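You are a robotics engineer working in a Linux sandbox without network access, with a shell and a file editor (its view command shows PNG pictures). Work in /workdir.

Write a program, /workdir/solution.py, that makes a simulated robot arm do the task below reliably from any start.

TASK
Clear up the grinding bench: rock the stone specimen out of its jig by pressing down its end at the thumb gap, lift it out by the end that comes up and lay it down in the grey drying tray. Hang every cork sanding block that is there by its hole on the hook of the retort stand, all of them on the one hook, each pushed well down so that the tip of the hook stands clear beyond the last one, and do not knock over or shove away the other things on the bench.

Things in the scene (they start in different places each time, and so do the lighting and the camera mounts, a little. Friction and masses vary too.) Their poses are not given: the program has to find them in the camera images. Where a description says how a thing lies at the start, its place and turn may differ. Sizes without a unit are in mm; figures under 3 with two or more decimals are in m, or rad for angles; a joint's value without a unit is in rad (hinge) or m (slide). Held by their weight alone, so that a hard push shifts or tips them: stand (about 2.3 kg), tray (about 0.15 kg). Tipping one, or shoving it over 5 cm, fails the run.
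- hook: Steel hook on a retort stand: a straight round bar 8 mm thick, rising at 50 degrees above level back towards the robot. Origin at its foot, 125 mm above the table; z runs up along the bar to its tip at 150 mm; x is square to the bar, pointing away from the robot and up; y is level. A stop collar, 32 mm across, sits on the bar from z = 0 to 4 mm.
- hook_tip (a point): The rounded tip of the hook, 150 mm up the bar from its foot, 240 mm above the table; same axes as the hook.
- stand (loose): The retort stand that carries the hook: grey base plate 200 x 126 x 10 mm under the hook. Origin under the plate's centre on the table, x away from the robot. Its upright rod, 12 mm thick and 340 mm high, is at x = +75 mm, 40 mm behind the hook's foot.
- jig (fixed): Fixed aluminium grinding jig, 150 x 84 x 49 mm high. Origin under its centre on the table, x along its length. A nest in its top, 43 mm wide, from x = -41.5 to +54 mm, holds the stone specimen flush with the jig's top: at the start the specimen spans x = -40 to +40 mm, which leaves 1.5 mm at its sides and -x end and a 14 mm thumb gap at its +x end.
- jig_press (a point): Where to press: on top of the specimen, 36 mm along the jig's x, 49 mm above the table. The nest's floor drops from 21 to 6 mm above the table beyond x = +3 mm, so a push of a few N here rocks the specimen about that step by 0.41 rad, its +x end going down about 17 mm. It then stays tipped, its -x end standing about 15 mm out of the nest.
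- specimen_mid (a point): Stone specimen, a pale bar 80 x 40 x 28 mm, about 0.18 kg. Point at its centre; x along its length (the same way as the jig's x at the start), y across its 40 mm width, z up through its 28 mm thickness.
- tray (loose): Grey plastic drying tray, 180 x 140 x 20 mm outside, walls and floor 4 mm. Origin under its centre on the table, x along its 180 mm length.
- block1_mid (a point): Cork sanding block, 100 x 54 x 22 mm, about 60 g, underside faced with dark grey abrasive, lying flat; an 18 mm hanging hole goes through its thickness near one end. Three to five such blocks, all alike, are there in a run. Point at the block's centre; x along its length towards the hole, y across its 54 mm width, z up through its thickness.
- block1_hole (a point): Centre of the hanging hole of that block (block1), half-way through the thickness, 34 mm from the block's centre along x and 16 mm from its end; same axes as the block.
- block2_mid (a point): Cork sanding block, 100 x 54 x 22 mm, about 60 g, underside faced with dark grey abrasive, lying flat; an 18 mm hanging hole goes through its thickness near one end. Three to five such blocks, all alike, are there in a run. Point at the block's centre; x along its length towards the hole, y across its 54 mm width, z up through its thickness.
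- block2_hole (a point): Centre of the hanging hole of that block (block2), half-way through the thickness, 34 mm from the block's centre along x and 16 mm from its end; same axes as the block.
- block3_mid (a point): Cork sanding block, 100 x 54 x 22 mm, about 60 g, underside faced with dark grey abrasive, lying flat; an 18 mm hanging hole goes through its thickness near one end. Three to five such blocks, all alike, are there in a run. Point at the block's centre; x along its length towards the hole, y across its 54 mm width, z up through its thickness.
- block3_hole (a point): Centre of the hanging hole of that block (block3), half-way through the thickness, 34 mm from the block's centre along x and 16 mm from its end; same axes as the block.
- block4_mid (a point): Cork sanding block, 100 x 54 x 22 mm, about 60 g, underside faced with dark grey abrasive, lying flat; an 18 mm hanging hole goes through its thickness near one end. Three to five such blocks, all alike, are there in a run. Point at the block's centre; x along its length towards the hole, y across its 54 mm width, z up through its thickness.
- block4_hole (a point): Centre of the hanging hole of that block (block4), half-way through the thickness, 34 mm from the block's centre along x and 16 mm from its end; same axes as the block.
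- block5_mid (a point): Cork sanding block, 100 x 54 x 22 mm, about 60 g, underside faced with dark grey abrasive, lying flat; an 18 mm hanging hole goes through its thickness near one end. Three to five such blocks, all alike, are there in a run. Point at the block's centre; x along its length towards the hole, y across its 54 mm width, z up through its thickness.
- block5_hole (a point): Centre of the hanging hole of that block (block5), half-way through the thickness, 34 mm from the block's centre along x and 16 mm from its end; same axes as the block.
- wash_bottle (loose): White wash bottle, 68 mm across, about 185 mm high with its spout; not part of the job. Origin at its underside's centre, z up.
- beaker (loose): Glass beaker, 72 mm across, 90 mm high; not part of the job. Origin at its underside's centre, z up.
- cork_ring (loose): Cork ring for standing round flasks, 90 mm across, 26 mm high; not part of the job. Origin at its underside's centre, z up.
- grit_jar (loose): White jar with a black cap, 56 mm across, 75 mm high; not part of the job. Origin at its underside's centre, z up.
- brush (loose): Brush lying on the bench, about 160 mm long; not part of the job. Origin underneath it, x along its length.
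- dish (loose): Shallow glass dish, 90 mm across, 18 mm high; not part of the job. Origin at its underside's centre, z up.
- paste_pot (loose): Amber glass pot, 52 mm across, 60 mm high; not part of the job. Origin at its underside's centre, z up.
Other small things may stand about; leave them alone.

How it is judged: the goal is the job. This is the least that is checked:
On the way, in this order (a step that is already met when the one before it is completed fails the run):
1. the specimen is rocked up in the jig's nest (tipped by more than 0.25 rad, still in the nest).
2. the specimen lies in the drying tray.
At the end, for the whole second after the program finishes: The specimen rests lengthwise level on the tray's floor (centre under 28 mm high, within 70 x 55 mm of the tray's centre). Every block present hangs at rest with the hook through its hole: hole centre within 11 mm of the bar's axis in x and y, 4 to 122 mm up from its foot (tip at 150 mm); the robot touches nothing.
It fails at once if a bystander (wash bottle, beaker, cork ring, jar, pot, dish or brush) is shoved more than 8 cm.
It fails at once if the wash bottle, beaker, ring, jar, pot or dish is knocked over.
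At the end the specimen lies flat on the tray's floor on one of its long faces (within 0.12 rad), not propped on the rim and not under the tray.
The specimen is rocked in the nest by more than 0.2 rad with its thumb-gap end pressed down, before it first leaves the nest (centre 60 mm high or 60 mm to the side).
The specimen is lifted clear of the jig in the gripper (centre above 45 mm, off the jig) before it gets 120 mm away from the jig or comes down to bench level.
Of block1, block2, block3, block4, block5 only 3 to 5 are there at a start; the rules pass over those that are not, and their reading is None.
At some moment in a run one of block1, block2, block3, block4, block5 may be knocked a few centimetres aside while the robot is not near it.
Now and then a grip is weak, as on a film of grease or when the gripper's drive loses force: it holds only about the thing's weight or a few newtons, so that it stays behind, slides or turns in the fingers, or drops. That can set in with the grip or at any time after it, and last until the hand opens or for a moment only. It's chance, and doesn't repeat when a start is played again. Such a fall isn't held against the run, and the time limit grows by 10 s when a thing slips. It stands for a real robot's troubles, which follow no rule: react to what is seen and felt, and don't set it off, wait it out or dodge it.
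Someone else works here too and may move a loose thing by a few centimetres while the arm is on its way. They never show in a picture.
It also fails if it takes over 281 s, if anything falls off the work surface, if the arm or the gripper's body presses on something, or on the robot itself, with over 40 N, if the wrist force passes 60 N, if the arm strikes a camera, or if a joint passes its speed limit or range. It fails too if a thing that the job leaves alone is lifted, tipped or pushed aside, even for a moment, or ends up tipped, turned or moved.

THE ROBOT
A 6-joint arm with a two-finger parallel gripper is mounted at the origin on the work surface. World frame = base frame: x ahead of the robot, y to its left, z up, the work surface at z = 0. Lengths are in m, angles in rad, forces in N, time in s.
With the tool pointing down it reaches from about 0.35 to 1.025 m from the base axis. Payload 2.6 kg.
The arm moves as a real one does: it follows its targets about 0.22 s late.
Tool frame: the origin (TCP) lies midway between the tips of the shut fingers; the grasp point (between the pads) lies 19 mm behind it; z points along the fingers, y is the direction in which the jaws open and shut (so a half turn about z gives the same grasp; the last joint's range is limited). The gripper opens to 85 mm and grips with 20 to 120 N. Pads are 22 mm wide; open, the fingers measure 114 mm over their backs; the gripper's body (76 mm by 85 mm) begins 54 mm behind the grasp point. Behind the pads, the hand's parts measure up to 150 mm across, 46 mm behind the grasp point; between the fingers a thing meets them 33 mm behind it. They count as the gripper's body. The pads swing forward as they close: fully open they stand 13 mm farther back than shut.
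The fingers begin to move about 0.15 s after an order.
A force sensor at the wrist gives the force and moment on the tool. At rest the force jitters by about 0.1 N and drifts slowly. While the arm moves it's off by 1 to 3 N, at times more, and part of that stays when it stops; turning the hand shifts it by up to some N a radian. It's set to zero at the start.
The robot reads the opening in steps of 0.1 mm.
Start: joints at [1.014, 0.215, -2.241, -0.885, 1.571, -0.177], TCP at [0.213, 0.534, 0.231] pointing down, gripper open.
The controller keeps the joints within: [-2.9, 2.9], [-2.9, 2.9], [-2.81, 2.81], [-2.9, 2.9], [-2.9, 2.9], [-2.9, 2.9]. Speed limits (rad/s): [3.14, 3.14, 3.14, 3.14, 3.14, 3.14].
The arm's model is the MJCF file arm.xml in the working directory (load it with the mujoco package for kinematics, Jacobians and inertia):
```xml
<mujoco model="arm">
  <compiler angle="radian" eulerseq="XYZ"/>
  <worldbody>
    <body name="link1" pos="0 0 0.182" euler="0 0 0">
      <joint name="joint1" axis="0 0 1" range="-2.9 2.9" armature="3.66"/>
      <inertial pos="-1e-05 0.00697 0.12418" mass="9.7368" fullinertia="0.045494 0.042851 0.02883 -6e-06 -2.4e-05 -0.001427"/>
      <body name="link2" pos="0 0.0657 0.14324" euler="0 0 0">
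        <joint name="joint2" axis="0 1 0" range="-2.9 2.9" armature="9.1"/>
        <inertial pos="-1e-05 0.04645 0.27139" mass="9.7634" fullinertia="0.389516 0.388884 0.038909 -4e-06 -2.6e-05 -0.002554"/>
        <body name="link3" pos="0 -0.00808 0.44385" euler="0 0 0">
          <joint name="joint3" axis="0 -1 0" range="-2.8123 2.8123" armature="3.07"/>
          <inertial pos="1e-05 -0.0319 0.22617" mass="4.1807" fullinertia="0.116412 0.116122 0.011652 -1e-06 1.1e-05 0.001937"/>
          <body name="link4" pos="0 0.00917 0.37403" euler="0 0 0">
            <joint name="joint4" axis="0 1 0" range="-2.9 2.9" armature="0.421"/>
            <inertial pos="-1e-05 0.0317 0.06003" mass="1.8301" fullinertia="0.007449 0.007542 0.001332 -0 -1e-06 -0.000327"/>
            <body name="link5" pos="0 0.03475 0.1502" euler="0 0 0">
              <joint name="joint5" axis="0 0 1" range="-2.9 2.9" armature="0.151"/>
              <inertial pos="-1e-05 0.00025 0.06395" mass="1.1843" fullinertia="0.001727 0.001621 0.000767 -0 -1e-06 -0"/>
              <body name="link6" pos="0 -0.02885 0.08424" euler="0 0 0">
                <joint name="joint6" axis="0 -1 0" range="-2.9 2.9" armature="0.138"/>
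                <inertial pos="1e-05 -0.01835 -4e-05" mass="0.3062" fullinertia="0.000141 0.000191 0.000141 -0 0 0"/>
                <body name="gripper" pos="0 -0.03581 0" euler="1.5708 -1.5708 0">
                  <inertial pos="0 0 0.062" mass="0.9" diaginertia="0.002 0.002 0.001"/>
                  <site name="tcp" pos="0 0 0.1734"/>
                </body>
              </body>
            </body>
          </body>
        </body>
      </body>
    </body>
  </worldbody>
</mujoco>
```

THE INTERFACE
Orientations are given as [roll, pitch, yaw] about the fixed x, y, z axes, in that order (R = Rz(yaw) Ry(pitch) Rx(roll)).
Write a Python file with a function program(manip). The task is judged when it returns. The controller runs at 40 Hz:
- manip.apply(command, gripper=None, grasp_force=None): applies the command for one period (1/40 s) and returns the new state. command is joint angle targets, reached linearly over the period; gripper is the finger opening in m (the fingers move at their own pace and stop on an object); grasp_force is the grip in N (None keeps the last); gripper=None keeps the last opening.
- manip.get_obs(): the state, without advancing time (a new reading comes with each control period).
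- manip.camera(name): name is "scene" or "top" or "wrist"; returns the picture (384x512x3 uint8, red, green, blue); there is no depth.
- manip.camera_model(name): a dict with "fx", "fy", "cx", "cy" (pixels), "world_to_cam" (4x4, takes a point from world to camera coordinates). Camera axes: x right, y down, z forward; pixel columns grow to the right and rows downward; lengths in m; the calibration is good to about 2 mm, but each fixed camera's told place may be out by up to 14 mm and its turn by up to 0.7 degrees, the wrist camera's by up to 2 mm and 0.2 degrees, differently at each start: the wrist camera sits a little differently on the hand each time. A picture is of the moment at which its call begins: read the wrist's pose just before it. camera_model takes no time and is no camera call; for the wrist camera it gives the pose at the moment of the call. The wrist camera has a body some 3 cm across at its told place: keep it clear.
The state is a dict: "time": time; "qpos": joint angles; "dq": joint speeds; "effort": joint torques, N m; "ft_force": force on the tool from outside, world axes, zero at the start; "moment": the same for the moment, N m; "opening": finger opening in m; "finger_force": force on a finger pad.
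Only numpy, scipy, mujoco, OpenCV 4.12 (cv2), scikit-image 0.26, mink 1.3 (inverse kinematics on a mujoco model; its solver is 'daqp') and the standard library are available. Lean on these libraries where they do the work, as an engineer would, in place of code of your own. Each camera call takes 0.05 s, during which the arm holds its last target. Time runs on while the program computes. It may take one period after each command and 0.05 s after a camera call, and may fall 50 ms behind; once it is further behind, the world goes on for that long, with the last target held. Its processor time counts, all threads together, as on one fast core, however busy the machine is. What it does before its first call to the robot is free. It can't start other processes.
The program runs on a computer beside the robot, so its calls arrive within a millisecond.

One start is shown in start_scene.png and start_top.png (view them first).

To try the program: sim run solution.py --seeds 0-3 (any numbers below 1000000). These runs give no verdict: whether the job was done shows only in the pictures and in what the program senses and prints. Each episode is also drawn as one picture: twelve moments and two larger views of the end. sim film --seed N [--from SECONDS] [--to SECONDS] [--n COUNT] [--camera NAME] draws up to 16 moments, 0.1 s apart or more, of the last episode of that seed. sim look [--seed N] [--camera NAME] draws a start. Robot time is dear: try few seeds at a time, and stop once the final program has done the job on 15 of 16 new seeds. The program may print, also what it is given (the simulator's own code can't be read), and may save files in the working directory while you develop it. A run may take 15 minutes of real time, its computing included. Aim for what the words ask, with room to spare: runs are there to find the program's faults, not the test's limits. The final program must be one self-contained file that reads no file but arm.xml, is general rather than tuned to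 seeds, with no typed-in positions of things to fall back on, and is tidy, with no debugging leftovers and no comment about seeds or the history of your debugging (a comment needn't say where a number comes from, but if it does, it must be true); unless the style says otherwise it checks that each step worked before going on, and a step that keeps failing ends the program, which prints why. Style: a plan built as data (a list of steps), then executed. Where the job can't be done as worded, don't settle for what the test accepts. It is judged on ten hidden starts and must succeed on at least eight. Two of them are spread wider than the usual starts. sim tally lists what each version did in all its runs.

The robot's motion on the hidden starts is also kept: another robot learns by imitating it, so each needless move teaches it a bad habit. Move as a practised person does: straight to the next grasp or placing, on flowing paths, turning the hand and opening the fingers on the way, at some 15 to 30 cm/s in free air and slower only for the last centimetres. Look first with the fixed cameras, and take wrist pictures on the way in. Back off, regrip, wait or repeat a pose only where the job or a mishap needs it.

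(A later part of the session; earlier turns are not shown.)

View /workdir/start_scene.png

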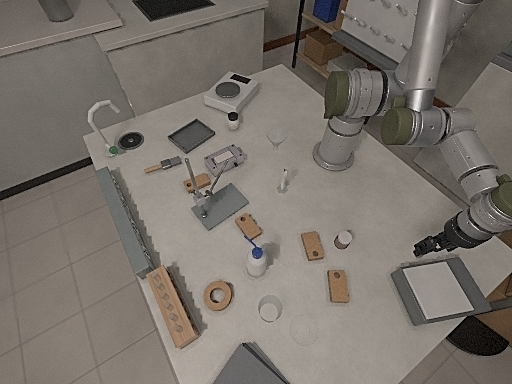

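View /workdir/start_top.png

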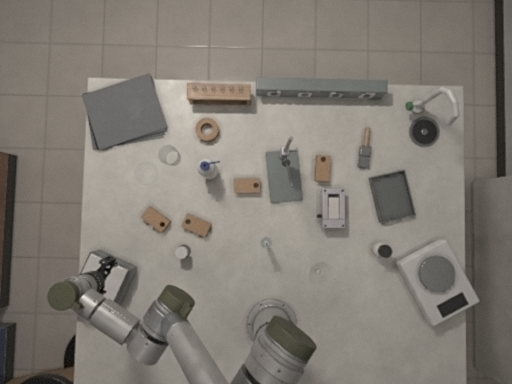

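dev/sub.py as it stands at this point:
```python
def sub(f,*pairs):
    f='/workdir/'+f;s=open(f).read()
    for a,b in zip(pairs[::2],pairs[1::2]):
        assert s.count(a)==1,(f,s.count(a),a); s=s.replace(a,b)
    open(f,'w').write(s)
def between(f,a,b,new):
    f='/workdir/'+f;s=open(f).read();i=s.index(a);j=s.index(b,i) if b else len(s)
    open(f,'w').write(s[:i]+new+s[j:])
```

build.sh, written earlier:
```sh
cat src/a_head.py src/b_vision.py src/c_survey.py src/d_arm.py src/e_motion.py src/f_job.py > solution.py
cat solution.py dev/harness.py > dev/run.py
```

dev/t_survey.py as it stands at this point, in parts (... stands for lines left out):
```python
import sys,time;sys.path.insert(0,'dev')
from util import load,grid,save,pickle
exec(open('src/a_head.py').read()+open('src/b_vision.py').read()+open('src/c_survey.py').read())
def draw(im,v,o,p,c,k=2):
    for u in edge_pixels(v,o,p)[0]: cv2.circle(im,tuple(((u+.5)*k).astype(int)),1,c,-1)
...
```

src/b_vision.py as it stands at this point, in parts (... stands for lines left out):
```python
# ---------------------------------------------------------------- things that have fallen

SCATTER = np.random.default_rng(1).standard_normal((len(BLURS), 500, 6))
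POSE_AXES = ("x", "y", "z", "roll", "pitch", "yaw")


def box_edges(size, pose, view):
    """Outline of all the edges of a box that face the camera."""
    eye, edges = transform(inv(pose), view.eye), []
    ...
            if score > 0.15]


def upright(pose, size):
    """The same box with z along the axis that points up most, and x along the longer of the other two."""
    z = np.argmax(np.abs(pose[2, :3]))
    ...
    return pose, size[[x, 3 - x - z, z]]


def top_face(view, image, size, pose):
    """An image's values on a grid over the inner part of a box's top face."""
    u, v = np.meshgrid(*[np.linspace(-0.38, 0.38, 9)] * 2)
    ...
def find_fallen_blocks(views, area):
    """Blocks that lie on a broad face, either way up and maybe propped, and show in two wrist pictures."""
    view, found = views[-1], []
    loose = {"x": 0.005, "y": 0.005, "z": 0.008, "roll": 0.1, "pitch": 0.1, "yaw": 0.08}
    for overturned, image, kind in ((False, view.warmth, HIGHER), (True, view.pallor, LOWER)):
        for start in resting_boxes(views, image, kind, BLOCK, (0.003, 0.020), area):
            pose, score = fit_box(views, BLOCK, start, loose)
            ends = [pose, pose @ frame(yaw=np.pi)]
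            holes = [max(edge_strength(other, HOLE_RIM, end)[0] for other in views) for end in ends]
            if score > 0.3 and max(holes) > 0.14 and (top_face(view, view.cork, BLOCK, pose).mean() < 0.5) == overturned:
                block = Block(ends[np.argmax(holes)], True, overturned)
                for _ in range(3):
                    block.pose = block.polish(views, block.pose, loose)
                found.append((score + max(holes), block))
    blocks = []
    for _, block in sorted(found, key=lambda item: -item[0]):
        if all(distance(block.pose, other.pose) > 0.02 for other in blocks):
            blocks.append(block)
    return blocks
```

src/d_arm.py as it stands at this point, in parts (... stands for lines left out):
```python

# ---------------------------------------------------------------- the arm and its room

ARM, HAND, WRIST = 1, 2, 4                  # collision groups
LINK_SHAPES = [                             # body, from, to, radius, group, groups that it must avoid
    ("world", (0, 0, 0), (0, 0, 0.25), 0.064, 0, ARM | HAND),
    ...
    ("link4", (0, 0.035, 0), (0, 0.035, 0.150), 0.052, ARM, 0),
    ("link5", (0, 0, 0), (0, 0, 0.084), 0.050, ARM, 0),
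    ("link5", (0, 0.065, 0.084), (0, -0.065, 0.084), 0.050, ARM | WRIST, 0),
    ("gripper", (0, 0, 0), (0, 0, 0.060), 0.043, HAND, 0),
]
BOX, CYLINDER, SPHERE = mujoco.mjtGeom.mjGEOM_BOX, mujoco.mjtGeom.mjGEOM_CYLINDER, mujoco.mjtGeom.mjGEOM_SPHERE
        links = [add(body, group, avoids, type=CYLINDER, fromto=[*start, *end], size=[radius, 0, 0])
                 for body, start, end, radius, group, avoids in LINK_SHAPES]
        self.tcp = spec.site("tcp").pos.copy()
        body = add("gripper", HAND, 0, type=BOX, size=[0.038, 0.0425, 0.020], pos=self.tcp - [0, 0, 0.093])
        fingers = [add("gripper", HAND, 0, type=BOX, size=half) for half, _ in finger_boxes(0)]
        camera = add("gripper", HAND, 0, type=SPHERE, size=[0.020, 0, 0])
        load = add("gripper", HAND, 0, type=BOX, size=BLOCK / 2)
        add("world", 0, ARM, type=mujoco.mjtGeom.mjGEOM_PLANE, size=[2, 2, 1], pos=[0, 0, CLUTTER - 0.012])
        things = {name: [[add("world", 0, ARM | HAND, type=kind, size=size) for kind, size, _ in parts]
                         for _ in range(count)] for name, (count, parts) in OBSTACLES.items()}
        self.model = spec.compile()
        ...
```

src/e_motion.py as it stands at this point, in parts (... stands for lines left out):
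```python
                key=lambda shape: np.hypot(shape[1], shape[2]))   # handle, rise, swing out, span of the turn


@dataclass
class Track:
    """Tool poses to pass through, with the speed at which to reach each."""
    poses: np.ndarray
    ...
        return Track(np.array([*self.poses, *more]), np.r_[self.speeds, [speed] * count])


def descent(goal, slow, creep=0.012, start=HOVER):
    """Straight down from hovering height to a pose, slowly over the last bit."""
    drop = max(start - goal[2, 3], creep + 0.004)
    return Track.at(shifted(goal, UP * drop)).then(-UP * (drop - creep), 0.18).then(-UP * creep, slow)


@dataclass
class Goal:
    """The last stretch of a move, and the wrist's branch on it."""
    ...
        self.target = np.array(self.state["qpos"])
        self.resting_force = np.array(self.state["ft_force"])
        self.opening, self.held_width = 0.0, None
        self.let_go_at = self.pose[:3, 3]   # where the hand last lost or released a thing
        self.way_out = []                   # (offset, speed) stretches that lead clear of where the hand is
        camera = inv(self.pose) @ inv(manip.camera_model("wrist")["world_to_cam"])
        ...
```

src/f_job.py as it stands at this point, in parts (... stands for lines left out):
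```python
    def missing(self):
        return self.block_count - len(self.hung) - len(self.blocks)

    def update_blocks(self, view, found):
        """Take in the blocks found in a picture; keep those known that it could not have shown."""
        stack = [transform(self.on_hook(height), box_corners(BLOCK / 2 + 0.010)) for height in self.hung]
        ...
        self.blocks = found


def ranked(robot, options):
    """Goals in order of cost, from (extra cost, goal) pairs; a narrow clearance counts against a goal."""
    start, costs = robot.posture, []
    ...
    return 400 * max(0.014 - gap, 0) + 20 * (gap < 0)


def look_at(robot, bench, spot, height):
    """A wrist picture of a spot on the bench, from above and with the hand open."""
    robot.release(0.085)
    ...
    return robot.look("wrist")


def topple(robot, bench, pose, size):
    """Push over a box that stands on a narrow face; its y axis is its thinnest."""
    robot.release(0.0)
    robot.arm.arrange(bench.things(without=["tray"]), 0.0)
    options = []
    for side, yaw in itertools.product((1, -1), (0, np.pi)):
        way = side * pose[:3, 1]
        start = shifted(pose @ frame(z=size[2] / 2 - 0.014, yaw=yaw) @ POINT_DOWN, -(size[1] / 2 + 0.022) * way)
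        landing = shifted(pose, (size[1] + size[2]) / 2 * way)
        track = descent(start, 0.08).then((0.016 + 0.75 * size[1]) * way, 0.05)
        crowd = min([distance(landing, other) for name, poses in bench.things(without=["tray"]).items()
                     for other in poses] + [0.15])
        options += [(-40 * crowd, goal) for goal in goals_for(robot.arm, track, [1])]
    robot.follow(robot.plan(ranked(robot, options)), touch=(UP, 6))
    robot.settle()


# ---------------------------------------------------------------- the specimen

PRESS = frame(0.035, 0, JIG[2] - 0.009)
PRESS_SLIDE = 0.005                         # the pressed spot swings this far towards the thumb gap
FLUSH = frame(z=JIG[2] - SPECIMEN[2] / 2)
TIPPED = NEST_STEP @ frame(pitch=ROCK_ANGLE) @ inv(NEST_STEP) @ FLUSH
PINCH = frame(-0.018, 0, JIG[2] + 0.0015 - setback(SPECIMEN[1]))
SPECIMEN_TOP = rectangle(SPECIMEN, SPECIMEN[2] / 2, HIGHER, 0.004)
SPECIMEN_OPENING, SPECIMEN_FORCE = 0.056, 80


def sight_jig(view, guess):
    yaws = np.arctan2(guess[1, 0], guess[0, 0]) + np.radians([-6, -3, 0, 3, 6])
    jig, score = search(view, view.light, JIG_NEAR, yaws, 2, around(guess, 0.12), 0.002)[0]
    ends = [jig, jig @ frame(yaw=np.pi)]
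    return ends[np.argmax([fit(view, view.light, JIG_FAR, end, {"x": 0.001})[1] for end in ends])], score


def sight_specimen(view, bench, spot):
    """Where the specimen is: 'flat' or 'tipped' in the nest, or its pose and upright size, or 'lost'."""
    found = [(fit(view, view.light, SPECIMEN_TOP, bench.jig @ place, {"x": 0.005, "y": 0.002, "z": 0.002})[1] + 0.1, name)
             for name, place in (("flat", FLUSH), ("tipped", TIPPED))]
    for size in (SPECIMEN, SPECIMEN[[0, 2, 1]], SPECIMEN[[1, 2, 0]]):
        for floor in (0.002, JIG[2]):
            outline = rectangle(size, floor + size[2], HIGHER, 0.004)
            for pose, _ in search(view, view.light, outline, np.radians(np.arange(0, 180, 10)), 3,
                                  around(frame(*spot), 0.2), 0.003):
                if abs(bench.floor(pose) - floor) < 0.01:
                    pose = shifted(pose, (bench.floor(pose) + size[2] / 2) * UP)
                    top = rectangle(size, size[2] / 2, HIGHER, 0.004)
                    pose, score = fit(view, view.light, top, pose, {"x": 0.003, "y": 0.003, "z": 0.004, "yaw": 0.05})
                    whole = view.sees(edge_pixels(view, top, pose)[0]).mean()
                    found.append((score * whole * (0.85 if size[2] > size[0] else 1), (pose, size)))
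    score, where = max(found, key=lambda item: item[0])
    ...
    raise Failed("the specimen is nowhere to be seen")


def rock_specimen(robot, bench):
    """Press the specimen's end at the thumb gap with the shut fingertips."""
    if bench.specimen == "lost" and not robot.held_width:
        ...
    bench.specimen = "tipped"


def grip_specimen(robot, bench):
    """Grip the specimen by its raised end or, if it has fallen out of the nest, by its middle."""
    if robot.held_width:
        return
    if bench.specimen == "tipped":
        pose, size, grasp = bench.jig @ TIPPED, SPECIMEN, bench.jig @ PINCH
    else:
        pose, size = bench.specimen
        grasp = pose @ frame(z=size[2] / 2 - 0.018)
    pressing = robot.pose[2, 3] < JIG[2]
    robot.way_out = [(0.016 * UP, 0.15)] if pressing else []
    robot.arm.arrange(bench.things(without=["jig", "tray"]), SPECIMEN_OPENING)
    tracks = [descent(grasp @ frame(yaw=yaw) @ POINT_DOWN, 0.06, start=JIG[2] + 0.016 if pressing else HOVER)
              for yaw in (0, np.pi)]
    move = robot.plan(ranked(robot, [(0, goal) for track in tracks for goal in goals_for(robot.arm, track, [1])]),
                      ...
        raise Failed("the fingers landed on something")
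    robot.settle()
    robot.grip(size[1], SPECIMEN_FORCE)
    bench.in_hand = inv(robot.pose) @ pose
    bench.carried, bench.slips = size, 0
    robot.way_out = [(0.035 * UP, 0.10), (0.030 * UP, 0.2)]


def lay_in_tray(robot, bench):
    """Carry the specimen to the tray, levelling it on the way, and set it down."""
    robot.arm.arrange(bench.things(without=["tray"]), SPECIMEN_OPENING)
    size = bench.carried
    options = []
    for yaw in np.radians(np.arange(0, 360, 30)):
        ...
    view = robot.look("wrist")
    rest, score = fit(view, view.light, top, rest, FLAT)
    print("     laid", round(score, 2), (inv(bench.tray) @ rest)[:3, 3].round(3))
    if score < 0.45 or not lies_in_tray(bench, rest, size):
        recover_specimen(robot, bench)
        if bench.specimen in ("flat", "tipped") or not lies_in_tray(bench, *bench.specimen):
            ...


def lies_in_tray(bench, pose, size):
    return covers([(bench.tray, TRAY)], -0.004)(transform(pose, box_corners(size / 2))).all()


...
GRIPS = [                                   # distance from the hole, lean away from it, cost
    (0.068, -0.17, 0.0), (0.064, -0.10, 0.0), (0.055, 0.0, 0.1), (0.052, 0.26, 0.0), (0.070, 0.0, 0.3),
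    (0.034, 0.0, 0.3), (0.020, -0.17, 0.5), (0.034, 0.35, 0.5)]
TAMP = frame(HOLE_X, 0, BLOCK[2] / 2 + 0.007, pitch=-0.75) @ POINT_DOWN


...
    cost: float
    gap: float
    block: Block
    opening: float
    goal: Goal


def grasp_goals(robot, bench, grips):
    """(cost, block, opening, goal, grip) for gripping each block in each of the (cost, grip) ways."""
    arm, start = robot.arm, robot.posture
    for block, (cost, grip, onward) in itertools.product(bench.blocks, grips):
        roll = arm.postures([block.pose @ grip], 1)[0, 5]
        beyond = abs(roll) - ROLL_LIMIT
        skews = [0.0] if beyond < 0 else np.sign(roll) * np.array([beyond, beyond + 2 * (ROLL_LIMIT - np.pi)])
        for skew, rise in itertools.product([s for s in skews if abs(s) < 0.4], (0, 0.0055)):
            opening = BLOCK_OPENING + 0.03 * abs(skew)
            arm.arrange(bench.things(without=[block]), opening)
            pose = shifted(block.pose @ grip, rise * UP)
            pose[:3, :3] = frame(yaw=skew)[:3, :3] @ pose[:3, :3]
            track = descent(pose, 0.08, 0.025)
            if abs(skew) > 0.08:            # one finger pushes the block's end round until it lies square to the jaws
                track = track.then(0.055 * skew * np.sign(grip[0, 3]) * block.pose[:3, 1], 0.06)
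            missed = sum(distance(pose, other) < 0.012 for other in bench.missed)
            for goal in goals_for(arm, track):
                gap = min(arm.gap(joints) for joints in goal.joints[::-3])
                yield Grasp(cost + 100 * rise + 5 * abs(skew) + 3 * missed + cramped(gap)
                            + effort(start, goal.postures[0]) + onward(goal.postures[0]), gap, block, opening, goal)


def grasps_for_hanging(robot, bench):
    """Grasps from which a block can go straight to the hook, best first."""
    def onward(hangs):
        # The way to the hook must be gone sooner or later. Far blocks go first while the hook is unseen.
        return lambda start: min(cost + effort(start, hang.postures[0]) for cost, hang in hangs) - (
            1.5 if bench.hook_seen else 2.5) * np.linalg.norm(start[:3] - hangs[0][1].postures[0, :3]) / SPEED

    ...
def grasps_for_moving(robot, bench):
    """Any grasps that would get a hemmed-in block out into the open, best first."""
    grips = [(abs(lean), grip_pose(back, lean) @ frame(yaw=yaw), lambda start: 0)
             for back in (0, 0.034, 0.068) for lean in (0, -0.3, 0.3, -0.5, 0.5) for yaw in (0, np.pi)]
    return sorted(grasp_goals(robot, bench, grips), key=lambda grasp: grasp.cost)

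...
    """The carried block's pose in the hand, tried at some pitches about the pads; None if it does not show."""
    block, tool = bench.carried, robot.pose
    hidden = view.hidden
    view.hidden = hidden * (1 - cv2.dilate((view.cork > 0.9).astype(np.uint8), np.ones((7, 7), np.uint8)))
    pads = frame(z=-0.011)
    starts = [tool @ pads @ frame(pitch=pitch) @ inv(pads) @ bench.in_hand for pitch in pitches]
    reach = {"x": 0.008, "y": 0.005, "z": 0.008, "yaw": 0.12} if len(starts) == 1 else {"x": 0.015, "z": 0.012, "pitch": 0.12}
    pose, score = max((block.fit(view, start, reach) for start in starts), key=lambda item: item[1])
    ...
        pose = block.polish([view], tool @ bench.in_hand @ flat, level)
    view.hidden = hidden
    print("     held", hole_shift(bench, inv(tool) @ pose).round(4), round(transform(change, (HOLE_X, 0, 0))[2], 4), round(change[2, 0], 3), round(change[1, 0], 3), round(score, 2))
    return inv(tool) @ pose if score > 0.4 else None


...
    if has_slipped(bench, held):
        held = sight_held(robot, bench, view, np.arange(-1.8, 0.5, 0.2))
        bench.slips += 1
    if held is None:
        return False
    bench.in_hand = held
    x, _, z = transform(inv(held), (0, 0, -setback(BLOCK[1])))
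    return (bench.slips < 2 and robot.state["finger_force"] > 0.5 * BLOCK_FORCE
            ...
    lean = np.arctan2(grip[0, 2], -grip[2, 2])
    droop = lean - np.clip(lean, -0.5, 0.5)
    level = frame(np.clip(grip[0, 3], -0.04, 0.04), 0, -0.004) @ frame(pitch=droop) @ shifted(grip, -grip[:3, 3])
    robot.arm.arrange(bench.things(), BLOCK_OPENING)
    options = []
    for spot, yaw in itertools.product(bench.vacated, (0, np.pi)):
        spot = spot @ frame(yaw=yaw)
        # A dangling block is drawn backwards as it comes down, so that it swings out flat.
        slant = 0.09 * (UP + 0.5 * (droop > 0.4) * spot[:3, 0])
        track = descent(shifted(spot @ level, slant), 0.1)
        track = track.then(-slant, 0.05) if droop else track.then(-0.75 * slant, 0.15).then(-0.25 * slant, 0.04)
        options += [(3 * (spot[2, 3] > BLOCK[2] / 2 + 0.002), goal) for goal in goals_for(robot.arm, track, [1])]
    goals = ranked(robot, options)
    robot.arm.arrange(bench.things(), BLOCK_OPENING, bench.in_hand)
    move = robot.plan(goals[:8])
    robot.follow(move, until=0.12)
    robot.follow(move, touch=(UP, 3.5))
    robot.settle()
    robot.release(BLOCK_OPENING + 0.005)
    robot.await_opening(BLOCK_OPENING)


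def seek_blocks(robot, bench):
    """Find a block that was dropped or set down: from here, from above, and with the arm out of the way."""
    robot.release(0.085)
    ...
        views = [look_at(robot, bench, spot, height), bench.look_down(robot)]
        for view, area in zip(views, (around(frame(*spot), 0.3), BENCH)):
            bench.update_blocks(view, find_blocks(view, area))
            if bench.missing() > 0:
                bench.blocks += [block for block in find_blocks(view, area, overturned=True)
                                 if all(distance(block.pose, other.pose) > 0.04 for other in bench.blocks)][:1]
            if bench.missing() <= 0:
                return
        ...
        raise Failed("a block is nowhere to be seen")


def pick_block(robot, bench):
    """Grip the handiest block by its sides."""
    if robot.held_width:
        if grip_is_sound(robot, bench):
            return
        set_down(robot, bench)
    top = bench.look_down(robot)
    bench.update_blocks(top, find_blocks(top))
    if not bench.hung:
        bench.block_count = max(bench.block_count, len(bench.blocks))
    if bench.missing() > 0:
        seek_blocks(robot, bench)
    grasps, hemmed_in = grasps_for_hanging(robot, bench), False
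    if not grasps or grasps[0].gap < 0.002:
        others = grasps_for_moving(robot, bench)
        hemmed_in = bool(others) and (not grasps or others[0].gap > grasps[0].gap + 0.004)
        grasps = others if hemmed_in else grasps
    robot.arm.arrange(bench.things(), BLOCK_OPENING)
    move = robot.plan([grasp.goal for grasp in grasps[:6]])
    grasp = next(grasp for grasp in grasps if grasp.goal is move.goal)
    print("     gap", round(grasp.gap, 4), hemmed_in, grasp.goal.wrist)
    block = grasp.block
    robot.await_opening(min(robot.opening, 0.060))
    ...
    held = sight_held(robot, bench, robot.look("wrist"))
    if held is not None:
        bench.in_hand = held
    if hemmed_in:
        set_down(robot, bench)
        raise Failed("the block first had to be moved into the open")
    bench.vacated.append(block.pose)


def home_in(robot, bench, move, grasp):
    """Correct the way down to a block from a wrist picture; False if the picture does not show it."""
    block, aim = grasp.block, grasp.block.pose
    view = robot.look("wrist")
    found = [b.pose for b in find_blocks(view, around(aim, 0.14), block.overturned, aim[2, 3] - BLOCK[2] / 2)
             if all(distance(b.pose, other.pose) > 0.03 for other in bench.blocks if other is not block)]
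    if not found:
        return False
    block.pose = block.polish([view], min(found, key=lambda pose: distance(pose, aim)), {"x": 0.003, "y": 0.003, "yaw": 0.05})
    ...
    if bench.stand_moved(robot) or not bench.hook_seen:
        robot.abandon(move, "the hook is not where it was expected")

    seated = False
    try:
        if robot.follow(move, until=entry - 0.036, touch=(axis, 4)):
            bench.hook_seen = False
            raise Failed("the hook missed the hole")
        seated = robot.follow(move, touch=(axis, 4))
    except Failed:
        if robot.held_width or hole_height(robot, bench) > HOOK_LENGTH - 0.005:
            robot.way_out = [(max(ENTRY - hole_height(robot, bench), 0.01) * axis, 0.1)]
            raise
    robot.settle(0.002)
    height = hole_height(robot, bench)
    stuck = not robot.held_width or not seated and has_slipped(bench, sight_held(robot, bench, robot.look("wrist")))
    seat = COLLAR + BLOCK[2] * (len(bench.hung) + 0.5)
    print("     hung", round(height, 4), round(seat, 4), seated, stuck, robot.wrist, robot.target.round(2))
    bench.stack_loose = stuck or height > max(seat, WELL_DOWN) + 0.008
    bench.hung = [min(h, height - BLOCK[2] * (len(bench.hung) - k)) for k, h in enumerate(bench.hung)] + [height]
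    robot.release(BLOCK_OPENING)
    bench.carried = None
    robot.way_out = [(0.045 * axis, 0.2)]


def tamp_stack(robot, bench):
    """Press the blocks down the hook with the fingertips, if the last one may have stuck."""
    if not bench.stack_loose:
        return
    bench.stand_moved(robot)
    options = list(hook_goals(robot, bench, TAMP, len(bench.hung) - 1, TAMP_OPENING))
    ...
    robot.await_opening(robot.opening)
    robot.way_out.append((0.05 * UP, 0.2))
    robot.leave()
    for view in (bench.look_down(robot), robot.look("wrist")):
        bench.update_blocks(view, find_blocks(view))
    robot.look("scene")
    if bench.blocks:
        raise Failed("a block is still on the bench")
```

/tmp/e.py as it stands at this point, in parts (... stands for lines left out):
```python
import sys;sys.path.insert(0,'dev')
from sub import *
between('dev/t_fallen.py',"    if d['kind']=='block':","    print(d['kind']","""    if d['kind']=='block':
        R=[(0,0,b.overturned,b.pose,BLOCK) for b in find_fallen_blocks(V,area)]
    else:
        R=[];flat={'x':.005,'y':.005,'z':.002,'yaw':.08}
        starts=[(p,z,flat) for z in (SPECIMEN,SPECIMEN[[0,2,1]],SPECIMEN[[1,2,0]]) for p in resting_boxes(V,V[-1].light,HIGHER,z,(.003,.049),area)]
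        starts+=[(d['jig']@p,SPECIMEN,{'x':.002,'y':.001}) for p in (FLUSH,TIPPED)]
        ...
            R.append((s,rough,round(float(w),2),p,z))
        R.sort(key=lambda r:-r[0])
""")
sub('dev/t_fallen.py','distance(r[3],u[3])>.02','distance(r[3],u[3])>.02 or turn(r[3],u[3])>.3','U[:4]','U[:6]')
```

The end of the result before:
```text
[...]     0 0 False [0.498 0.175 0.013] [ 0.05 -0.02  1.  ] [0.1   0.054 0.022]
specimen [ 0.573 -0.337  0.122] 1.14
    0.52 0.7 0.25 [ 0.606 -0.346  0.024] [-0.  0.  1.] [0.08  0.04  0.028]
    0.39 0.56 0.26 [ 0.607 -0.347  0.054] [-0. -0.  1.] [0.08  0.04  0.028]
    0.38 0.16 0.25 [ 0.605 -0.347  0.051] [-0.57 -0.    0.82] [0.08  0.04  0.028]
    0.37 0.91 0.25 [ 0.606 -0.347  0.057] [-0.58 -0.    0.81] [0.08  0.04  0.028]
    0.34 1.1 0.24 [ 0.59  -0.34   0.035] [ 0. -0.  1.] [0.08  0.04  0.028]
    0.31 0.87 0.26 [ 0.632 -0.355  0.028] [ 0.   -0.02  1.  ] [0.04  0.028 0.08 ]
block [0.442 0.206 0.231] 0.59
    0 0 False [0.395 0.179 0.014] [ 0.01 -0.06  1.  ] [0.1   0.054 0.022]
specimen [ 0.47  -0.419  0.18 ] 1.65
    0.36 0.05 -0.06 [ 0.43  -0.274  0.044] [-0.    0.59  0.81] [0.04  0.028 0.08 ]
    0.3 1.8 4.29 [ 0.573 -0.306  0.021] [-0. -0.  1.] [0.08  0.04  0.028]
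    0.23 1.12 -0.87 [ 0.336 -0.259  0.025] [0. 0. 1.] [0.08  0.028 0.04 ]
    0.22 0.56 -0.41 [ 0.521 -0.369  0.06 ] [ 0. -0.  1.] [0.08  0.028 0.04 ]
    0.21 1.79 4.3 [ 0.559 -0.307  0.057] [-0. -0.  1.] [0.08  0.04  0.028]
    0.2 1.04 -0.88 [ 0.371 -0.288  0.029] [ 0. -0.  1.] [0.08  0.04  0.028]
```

```bash
cd /workdir && export OMP_NUM_THREADS=1 OPENBLAS_NUM_THREADS=1 && cat > /tmp/e.py <<'E'
import sys;sys.path.insert(0,'dev')
from sub import *
between('src/b_vision.py','def upright(','def top_face(','')
sub('src/b_vision.py','''POSE_AXES = ("x", "y", "z", "roll", "pitch", "yaw")
''','''POSE_AXES = ("x", "y", "z", "roll", "pitch", "yaw")
RESTING = {"x": 0.005, "y": 0.005, "z": 0.002, "yaw": 0.08}
PROPPED = {**RESTING, "z": 0.008, "roll": 0.1, "pitch": 0.1}
''','''    loose = {"x": 0.005, "y": 0.005, "z": 0.008, "roll": 0.1, "pitch": 0.1, "yaw": 0.08}
''','','start, loose)','start, PROPPED)','block.pose, loose)','block.pose, PROPPED)',
'''            blocks.append(block)
    return blocks
''','''            blocks.append(block)
    return blocks


def find_standing_blocks(views, area):
    """(pose, upright size) of what may be blocks standing on a narrow face, best first."""
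    view, found = views[-1], []
    for size in (BLOCK[[0, 2, 1]], BLOCK[[1, 2, 0]]):
        for start in resting_boxes(views, view.warmth, HIGHER, size, (0.003,), area):
            pose, score = fit_box(views, size, start, RESTING)
            if score > 0.33 and all(top_face(other, other.cork, size, pose).mean() > 0.8 for other in views[-2:]):
                found.append((score, pose, size))
    return [(pose, size) for _, pose, size in sorted(found, key=lambda item: -item[0])]
''')
# collision groups: the bench top keeps the hand's body off, but not the fingers
sub('src/d_arm.py','ARM, HAND, WRIST = 1, 2, 4                  # collision groups','ARM, HAND, WRIST, BULK = 1, 2, 4, 8         # collision groups; BULK is the hand without its fingers',
'("gripper", (0, 0, 0), (0, 0, 0.060), 0.043, HAND, 0)','("gripper", (0, 0, 0), (0, 0, 0.060), 0.043, HAND | BULK, 0)',
'body = add("gripper", HAND, 0,','body = add("gripper", HAND | BULK, 0,',
'camera = add("gripper", HAND, 0,','camera = add("gripper", HAND | BULK, 0,',
'''        add("world", 0, ARM, type=mujoco.mjtGeom.mjGEOM_PLANE, size=[2, 2, 1], pos=[0, 0, CLUTTER - 0.012])
''','''        for avoids, height in ((ARM, CLUTTER - 0.012), (BULK, 0.0)):
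            add("world", 0, avoids, type=mujoco.mjtGeom.mjGEOM_PLANE, size=[2, 2, 1], pos=[0, 0, height])
''')
between('src/e_motion.py','def descent(','@dataclass\nclass Goal','''def descent(goal, slow, creep=0.012, start=HOVER, back=UP):
    """A straight line from hovering height down to a pose, slow over the last bit; back points up along it."""
    length = max(start - goal[2, 3], creep + 0.004)
    return Track.at(shifted(goal, back * length)).then(-back * (length - creep), 0.18).then(-back * creep, slow)


''')
between('src/f_job.py','    def update_blocks(','def ranked(','''    def update_blocks(self, view):
        """Take in the blocks that lie flat in a picture; keep the fallen ones, and those it could not have shown."""
        if self.hung:
            view.hide(np.vstack([transform(self.on_hook(h), box_corners(BLOCK / 2 + 0.010)) for h in self.hung]), 1)
        fallen = [block for block in self.blocks if block.fallen]
        found = fallen + [block for block in find_blocks(view) if view.sees(view.project(block.pose[None, :3, 3]))[0]
                          and not self.floor(block.pose) and nearest(block.pose, fallen) > 0.04]
        for block in self.blocks:
            shown = view.sees(view.project(transform(block.pose, box_corners(BLOCK / 2)))).all()
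            covered = nearest(block.pose, fallen) < 0.10
            if (covered or not shown) and nearest(block.pose, found) > (0.02 if covered else 0.05):
                found.append(block)
        self.blocks = found


def nearest(pose, blocks):
    return min((distance(pose, block.pose) for block in blocks), default=np.inf)


''')
between('src/f_job.py','def look_at(','# ---------------------------------------------------------------- the specimen','''def look_around(robot, bench):
    """Wrist pictures of the place where a thing was let go, from ever more sides; yields all taken so far."""
    robot.release(0.085)
    robot.await_opening(0.075)
    place = frame(*robot.let_go_at[:2], yaw=np.arctan2(robot.let_go_at[1], robot.let_go_at[0]))
    views = [robot.look("wrist")]
    for spot in ((0, 0.04, 0.18), (0, -0.04, 0.20), (-0.12, -0.08, 0.27), (-0.12, 0.08, 0.27), (0.08, 0, 0.30)):
        robot.arm.arrange(bench.things(), 0.085)
        poses = [place @ frame(*spot) @ frame(z=rise, yaw=yaw) @ frame(-0.02) @ POINT_DOWN
                 for yaw in np.radians(np.arange(0, 360, 30)) for rise in (0, 0.08, 0.16)]
        goals = ranked(robot, [(8 * pose[2, 3], goal) for pose in poses for goal in goals_for(robot.arm, Track.at(pose))])
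        if goals:
            robot.follow(robot.plan(goals[:6]))
            robot.settle()
            views.append(robot.look("wrist"))
            if any(np.linalg.norm(view.eye - views[-1].eye) > 0.05 for view in views):
                yield views[-3:], around(shifted(place, place[:3, 0] * spot[0] / 2), 0.22)


''')
between('src/f_job.py','def sight_specimen(','def rock_specimen(','''def sight_specimen(views, area, bench):
    """Where the specimen is: "flat" or "tipped" in the nest, or its pose and size, or "lost".

    The pose's x runs up the specimen's length, and its y is the level one of the two short axes.
    """
    view = views[-1]
    guesses = [(name, bench.jig @ place, SPECIMEN, {"x": 0.002, "y": 0.001})
               for name, place in (("flat", FLUSH), ("tipped", TIPPED))]
    guesses += [(None, bench.jig @ frame(0.006 + 0.02 * pitch, 0, 0.047, pitch=pitch), SPECIMEN,
                 {"x": 0.006, "z": 0.003, "pitch": 0.12}) for pitch in (0.9, 1.25, 1.57, 1.8)]
    for size in (SPECIMEN, SPECIMEN[[0, 2, 1]], SPECIMEN[[2, 1, 0]]):
        guesses += [(None, pose, size, RESTING)
                    for pose in resting_boxes(views, view.light, HIGHER, size, (0.003, JIG[2]), area)
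                    if abs(pose[2, 3] - size[2] / 2 - bench.floor(pose)) < 0.008]
    found = []
    for name, pose, size, reach in guesses:
        pose, score = fit_box(views, size, pose, reach)
        if size[2] > size[0]:
            face = pose, size
            pose, size = pose @ frame(pitch=-np.pi / 2), SPECIMEN
        else:
            face = (pose @ frame(pitch=-np.pi / 2), size[::-1]) if abs(pose[2, 0]) > 0.7 else (pose, size)
        mottle = min(np.std(top_face(other, other.light, *face)) for other in views)
        if abs(np.median(top_face(view, view.warmth, *face))) < 1:
            found.append((score - 0.1 * mottle + 0.05 * bool(name), name or (pose @ frame(yaw=np.pi * (pose[2, 0] < 0)), size)))
    score, where = max(found, key=lambda item: item[0], default=(0, None))
    print("     specimen", [(round(float(s), 2), w if isinstance(w, str) else w[0][:3, 3].round(3).tolist()) for s, w in sorted(found, key=lambda item: -item[0])[:4]])
    return where if score > 0.2 else "lost"


def recover_specimen(robot, bench):
    """Find the specimen after it has slipped."""
    for views, area in look_around(robot, bench):
        bench.specimen = sight_specimen(views, area, bench)
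        if bench.specimen != "lost":
            return
    raise Failed("the specimen is nowhere to be seen")


''')
sub('src/b_vision.py','def top_face(view, image, size, pose):','def top_face(view, image, pose, size):','view.cork, BLOCK, pose)','view.cork, pose, BLOCK)','other.cork, size, pose)','other.cork, pose, size)')
between('src/f_job.py','def grip_specimen(','    pressing = ','''def grip_specimen(robot, bench):
    """Grip the specimen by its raised end or, if it lies level outside the nest, by its middle."""
    if robot.held_width:
        return
    if bench.specimen == "tipped":
        pose, size, grasp, slope = bench.jig @ TIPPED, SPECIMEN, bench.jig @ PINCH, ROCK_ANGLE
    else:
        pose, size = bench.specimen
        slope = np.arctan2(pose[2, 0], pose[2, 2])
        x, y, z = transform(pose, (0.024 * (slope > 0.3), 0, 0))
        z = max(z - 0.005, bench.floor(pose) + 0.003 - setback(size[1]))
        grasp = frame(x, y, z, yaw=np.arctan2(pose[0, 1], -pose[1, 1])) @ frame()
''')
sub('src/f_job.py',' @ frame()\n','\n',
'''    robot.arm.arrange(bench.things(without=["jig", "tray"]), SPECIMEN_OPENING)
''','''    robot.arm.arrange(bench.things(without=["jig"] * bool(bench.floor(pose) == JIG[2])), SPECIMEN_OPENING)
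''',
'''    bench.in_hand = inv(robot.pose) @ pose
    bench.carried, bench.slips = size, 0
''','''    # A specimen too steep to be levelled by the wrist is felt down, and let go leaning so that it falls flat.
    bench.in_hand = inv(robot.pose) @ pose @ frame(pitch=max(slope - 0.7, 0))
    bench.carried, bench.slips = size, int(slope > 0.7)
''',
'''    robot.arm.arrange(bench.things(without=["tray"]), SPECIMEN_OPENING)
    size''','''    robot.arm.arrange(bench.things(), SPECIMEN_OPENING)
    size''',
'''    return covers([(bench.tray, TRAY)], -0.004)(transform(pose, box_corners(size / 2))).all()''',
'''    return abs(pose[2, 0]) < 0.1 and covers([(bench.tray, TRAY)], -0.004)(transform(pose, box_corners(size / 2))).all()''')
between('src/f_job.py','def grasp_goals(','def grasps_for_hanging(','''def grasp_goals(robot, bench, grips):
    """The grasps of each block in each way; a way is its cost, the grip, and the cost of going on from a posture."""
    arm, start = robot.arm, robot.posture
    tips = box_corners((0.011, BLOCK_OPENING / 2 + 0.008, 0), (0, 0, -setback(BLOCK[1])))
    for block, (cost, grip, onward) in itertools.product(bench.blocks, grips):
        aim = block.pose @ grip
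        aim = shifted(aim, max(0.003 - transform(aim, tips)[:, 2].min(), 0) * UP)
        back = block.pose[:3, 2] if abs(grip[0, 2]) < 0.4 else -aim[:3, 2]
        roll = arm.postures([aim], 1)[0, 5]
        beyond = abs(roll) - ROLL_LIMIT
        skews = [0.0] if beyond < 0 else np.sign(roll) * np.array([beyond, beyond + 2 * (ROLL_LIMIT - np.pi)])
        for skew, rise in itertools.product([skew for skew in skews if abs(skew) < 0.4], (0, 0.0055)):
            opening = BLOCK_OPENING + 0.03 * abs(skew) + 0.004 * block.fallen
            arm.arrange(bench.things(without=[block]), opening)
            pose = shifted(aim, rise * UP)
            pose[:3, :3] = frame(yaw=skew)[:3, :3] @ pose[:3, :3]
            track = descent(pose, 0.04, 0.035, back=back) if block.fallen else descent(pose, 0.08, 0.025, back=back)
            if abs(skew) > 0.08:            # one finger pushes the block's end round until it lies square to the jaws
                track = track.then(0.055 * skew * np.sign(grip[0, 3]) * block.pose[:3, 1], 0.06)
            missed = sum(distance(pose, other) < 0.012 for other in bench.missed)
            for goal in goals_for(arm, track):
                gap = min(arm.gap(joints) for joints in goal.joints[::-3])
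                yield Grasp(cost + 100 * rise + 5 * abs(skew) + 3 * missed - 6 * block.fallen + cramped(gap)
                            + effort(start, goal.postures[0]) + onward(goal.postures[0]), gap, block, opening, back, goal)


''')
sub('src/f_job.py','''    opening: float
    goal: Goal''','''    opening: float
    back: np.ndarray                        # the direction from which the hand comes
    goal: Goal''','for lean in (0, -0.3, 0.3, -0.5, 0.5)','for lean in (0, -0.3, 0.3, -0.55, 0.55, -0.8, 0.8)',
'''    if held is None:
        return False
''','''    if held is None:                        # out of sight: take it that the block dangles
        bench.in_hand = PADS @ frame(pitch=-1.2) @ inv(PADS) @ bench.in_hand
        return False
''','''    pads = frame(z=-0.011)
    starts = [tool @ pads @ frame(pitch=pitch) @ inv(pads) @ bench.in_hand''','''    starts = [tool @ PADS @ frame(pitch=pitch) @ inv(PADS) @ bench.in_hand''',
'TAMP = frame(','PADS = frame(z=-0.011)                      # in the tool frame, what a slipping block turns about\nTAMP = frame(',
'''    view.hidden = hidden * (1 - cv2''','''    view.hidden = hidden * (1 - cv2''',
'if score > 0.4 else None','if score > (0.3 if block.overturned else 0.4) else None',
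'''    robot.arm.arrange(bench.things(), BLOCK_OPENING)
    options = []
    for spot, yaw in itertools.product(bench.vacated, (0, np.pi)):
        spot = spot @ frame(yaw=yaw)
''','''    robot.arm.arrange(bench.things(), BLOCK_OPENING, bench.in_hand)
    options = []
    for spot, yaw in itertools.product(bench.vacated or [bench.carried.pose], (0, np.pi)):
        spot = spot @ frame(yaw=yaw)
''',
'''        options += [(3 * (spot[2, 3] > BLOCK[2] / 2 + 0.002), goal) for goal in goals_for(robot.arm, track, [1])]
    goals = ranked(robot, options)
    robot.arm.arrange(bench.things(), BLOCK_OPENING, bench.in_hand)
    move = robot.plan(goals[:8])
''','''        options += [(yaw / 2, goal) for goal in goals_for(robot.arm, track)]
    move = robot.plan(ranked(robot, options)[:8])
''')
between('src/f_job.py','def seek_blocks(','def pick_block(','''def topple(robot, bench, pose, size):
    """Push over a block that stands on a narrow face, towards the side with most room."""
    robot.release(0.0)
    robot.arm.arrange(bench.things(), 0.0)
    options = []
    for side, yaw in itertools.product((1, -1), (0, np.pi)):
        way = side * pose[:3, 1]
        start = shifted(pose @ frame(z=size[2] / 2 - 0.014, yaw=yaw) @ POINT_DOWN, -(size[1] / 2 + 0.022) * way)
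        landing = shifted(pose, (size[1] + size[2]) / 2 * way)
        room = min(distance(landing, other) for poses in bench.things().values() for other in poses)
        track = descent(start, 0.08).then((0.016 + size[1]) * way, 0.05)
        options += [(-40 * min(room, 0.15), goal) for goal in goals_for(robot.arm, track, [1])]
    robot.follow(robot.plan(ranked(robot, options)), touch=(UP, 6))
    robot.settle()
    robot.let_go_at = pose[:3, 3]


def seek_block(robot, bench, looks=5):
    """Find the block that was let go and add it to those on the bench; False if it does not show."""
    if robot.let_go_at[2] < 0.07:           # from so low it will lie flat, just under the hand
        robot.release(BLOCK_OPENING + 0.005)
        robot.await_opening(BLOCK_OPENING)
        near = [block for block in find_blocks(robot.look("wrist"), around(frame(*robot.let_go_at), 0.12))
                if nearest(block.pose, bench.blocks) > 0.04 and not bench.floor(block.pose)]
        if near and not bench.carried.overturned:
            bench.blocks.append(near[0])
            return True
    for views, area in itertools.islice(look_around(robot, bench), looks):
        found = find_fallen_blocks(views, area)
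        print("     fallen", [(b.pose[:3, 3].round(3).tolist(), b.pose[2, :2].round(2).tolist(), b.overturned) for b in found])
        for block in found:
            if nearest(block.pose, bench.blocks) > 0.022 and block.pose[2, 3] < 0.075:
                block.pose = rested(bench, block.pose)
                bench.blocks.append(block)
                return True
        for pose, size in find_standing_blocks(views, area):
            if nearest(pose, bench.blocks + found) > 0.07:
                topple(robot, bench, pose, size)
                raise Failed("the block stood on its edge and had to be laid over")
    return False


def rested(bench, pose):
    """A block's measured pose, made exactly level if it is nearly so on a known floor."""
    level = frame(*pose[:2, 3], bench.floor(pose) + BLOCK[2] / 2, yaw=np.arctan2(pose[1, 0], pose[0, 0]))
    return level if distance(level, pose) < 0.004 and turn(level, pose) < 0.13 else pose


''')
sub('src/f_job.py','''    top = bench.look_down(robot)
    bench.update_blocks(top, find_blocks(top))
''','''    bench.update_blocks(bench.look_down(robot))
''','''    if bench.missing() > 0:
        seek_blocks(robot, bench)
''','''    if bench.missing() > 0 and (bench.carried or not bench.blocks):
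        if not (bench.carried and seek_block(robot, bench)):
            stand_aside(robot, bench)
            bench.update_blocks(bench.look_down(robot))
    if not bench.blocks:
        raise Failed("a block is nowhere to be seen")
''',
'''def rested(''','''def stand_aside(robot, bench):
    """Take the arm back to where it started, out of the top camera's way."""
    robot.release(0.085)
    robot.arm.arrange(bench.things(), 0.085)
    robot.follow(robot.plan(goals_for(robot.arm, Track.at(robot.home), [1])))
    robot.settle()


def rested(''',
'''    if hemmed_in:
        set_down(robot, bench)
        raise Failed("the block first had to be moved into the open")
    bench.vacated.append(block.pose)
''','''    if grasp.back[2] < 0.9:
        robot.way_out = [(0.008 * UP, 0.1), (0.09 * grasp.back, 0.2)]
    if hemmed_in:
        set_down(robot, bench)
        raise Failed("the block first had to be moved into the open")
    if not block.fallen:
        bench.vacated.append(block.pose)
''',
'''    found = [b.pose for b in find_blocks(view, around(aim, 0.14), block.overturned, aim[2, 3] - BLOCK[2] / 2)
             if all(distance(b.pose, other.pose) > 0.03 for other in bench.blocks if other is not block)]
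''','''    if block.fallen:
        pose, score = block.fit(view, aim, {"x": 0.012, "y": 0.012, "yaw": 0.1})
        found = [pose] if score > 0.25 else []
    else:
        others = [other for other in bench.blocks if other is not block]
        found = [seen.pose for seen in find_blocks(view, around(aim, 0.14)) if nearest(seen.pose, others) > 0.03]
''',
'''    for view in (bench.look_down(robot), robot.look("wrist")):
        bench.update_blocks(view, find_blocks(view))
    robot.look("scene")
''','''    for view in (bench.look_down(robot), robot.look("wrist")):
        bench.update_blocks(view)
''')
between('src/f_job.py','    seated = False\n','def tamp_stack(','''    try:
        if robot.follow(move, until=entry - 0.036, touch=(axis, 4)):
            bench.hook_seen = False
            raise Failed("the hook missed the hole")
        robot.follow(move, touch=(axis, 4))
        robot.settle(0.002)
    except Failed:
        if robot.held_width:
            robot.way_out = [(max(ENTRY - hole_height(robot, bench), 0.01) * axis, 0.1)]
            raise
    height = hole_height(robot, bench)
    slipped = not robot.held_width or has_slipped(bench, sight_held(robot, bench, robot.look("wrist")))
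    robot.release(BLOCK_OPENING)
    robot.way_out = [(0.045 * axis, 0.2)]
    if slipped and seek_block(robot, bench, looks=2):
        raise Failed("the block fell beside the hook")
    seat = COLLAR + BLOCK[2] * (len(bench.hung) + 0.5)
    print("     hung", round(height, 4), round(seat, 4), slipped, robot.wrist, robot.target.round(2))
    bench.stack_loose = slipped or height > max(seat, WELL_DOWN) + 0.008
    bench.hung = [min(h, height - BLOCK[2] * (len(bench.hung) - k)) for k, h in enumerate(bench.hung)] + [height]
    bench.carried = None


''')
sub('src/f_job.py','''    if score < 0.45 or not lies_in_tray(bench, rest, size):''','''    bench.carried = None
    if score < 0.45 or not lies_in_tray(bench, rest, size):''')
sub('src/e_motion.py','''        self.let_go_at = self.pose[:3, 3]   # where''','''        self.home = self.pose
        self.let_go_at = self.pose[:3, 3]   # where''')
between('dev/t_fallen.py',"        R=[];flat=","    print(d['kind']","""        b=Bench.__new__(Bench);b.jig,b.tray,b.stand=d['jig'],d['tray'],d['stand']
        w=sight_specimen(V,area,b);print(w if isinstance(w,str) else '')
        R=[] if isinstance(w,str) else [(0,0,0,*w)]
""")
sub('dev/t_fallen.py',"for b in find_fallen_blocks(V,area)]","for b in find_fallen_blocks(V,area)];print('standing',[(p[:3,3],z) for p,z in find_standing_blocks(V,area)])")
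E
python /tmp/e.py; sh dev/build.sh;  python dev/t_fallen.py 5 6 13a 22a | grep -v '^    0 0 False'
```

```text
     specimen [(0.23, [0.476, -0.308, 0.018]), (0.1, 'flat'), (0.09, [0.523, -0.408, 0.024]), (0.07, [0.515, -0.411, 0.019])]

specimen [ 0.517 -0.395  0.178] 1.52
    0 0 0 [ 0.476 -0.308  0.018] [ 0. -0.  1.] [0.08  0.04  0.028]
standing []
block [ 0.495 -0.025  0.195] 2.17
standing []
block [0.548 0.118 0.321] 1.83
standing []
block [0.42  0.303 0.164] 2.14
standing []
block [ 0.441 -0.083  0.272] 1.56
standing []
block [0.535 0.253 0.266] 2.03
     specimen [(0.43, 'tipped'), (0.27, [0.365, -0.302, 0.047]), (0.26, 'flat'), (0.21, [0.368, -0.303, 0.056])]
tipped
specimen [ 0.334 -0.291  0.097] 1.13
standing []
block [ 0.505 -0.027  0.175] 1.66
standing []
block [0.481 0.244 0.142] 2.37
standing []
block [0.537 0.094 0.212] 1.89
standing []
block [0.488 0.188 0.188] 2.26
     specimen [(0.34, [0.607, -0.347, 0.054]), (0.33, [0.604, -0.347, 0.065]), (0.3, 'tipped'), (0.28, 'flat')]

specimen [ 0.573 -0.337  0.122] 1.35
    0 0 0 [ 0.607 -0.347  0.054] [0. 0. 1.] [0.08  0.04  0.028]
standing []
block [0.442 0.206 0.231] 1.56
     specimen [(0.31, [0.431, -0.274, 0.042]), (0.14, [0.44, -0.275, 0.047]), (0.11, [0.44, -0.275, 0.032]), (0.1, [0.337, -0.263, 0.065])]

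specimen [ 0.47  -0.419  0.18 ] 1.42
    0 0 0 [ 0.431 -0.274  0.042] [ 0.82 -0.   -0.57] [0.08  0.04  0.028]
```

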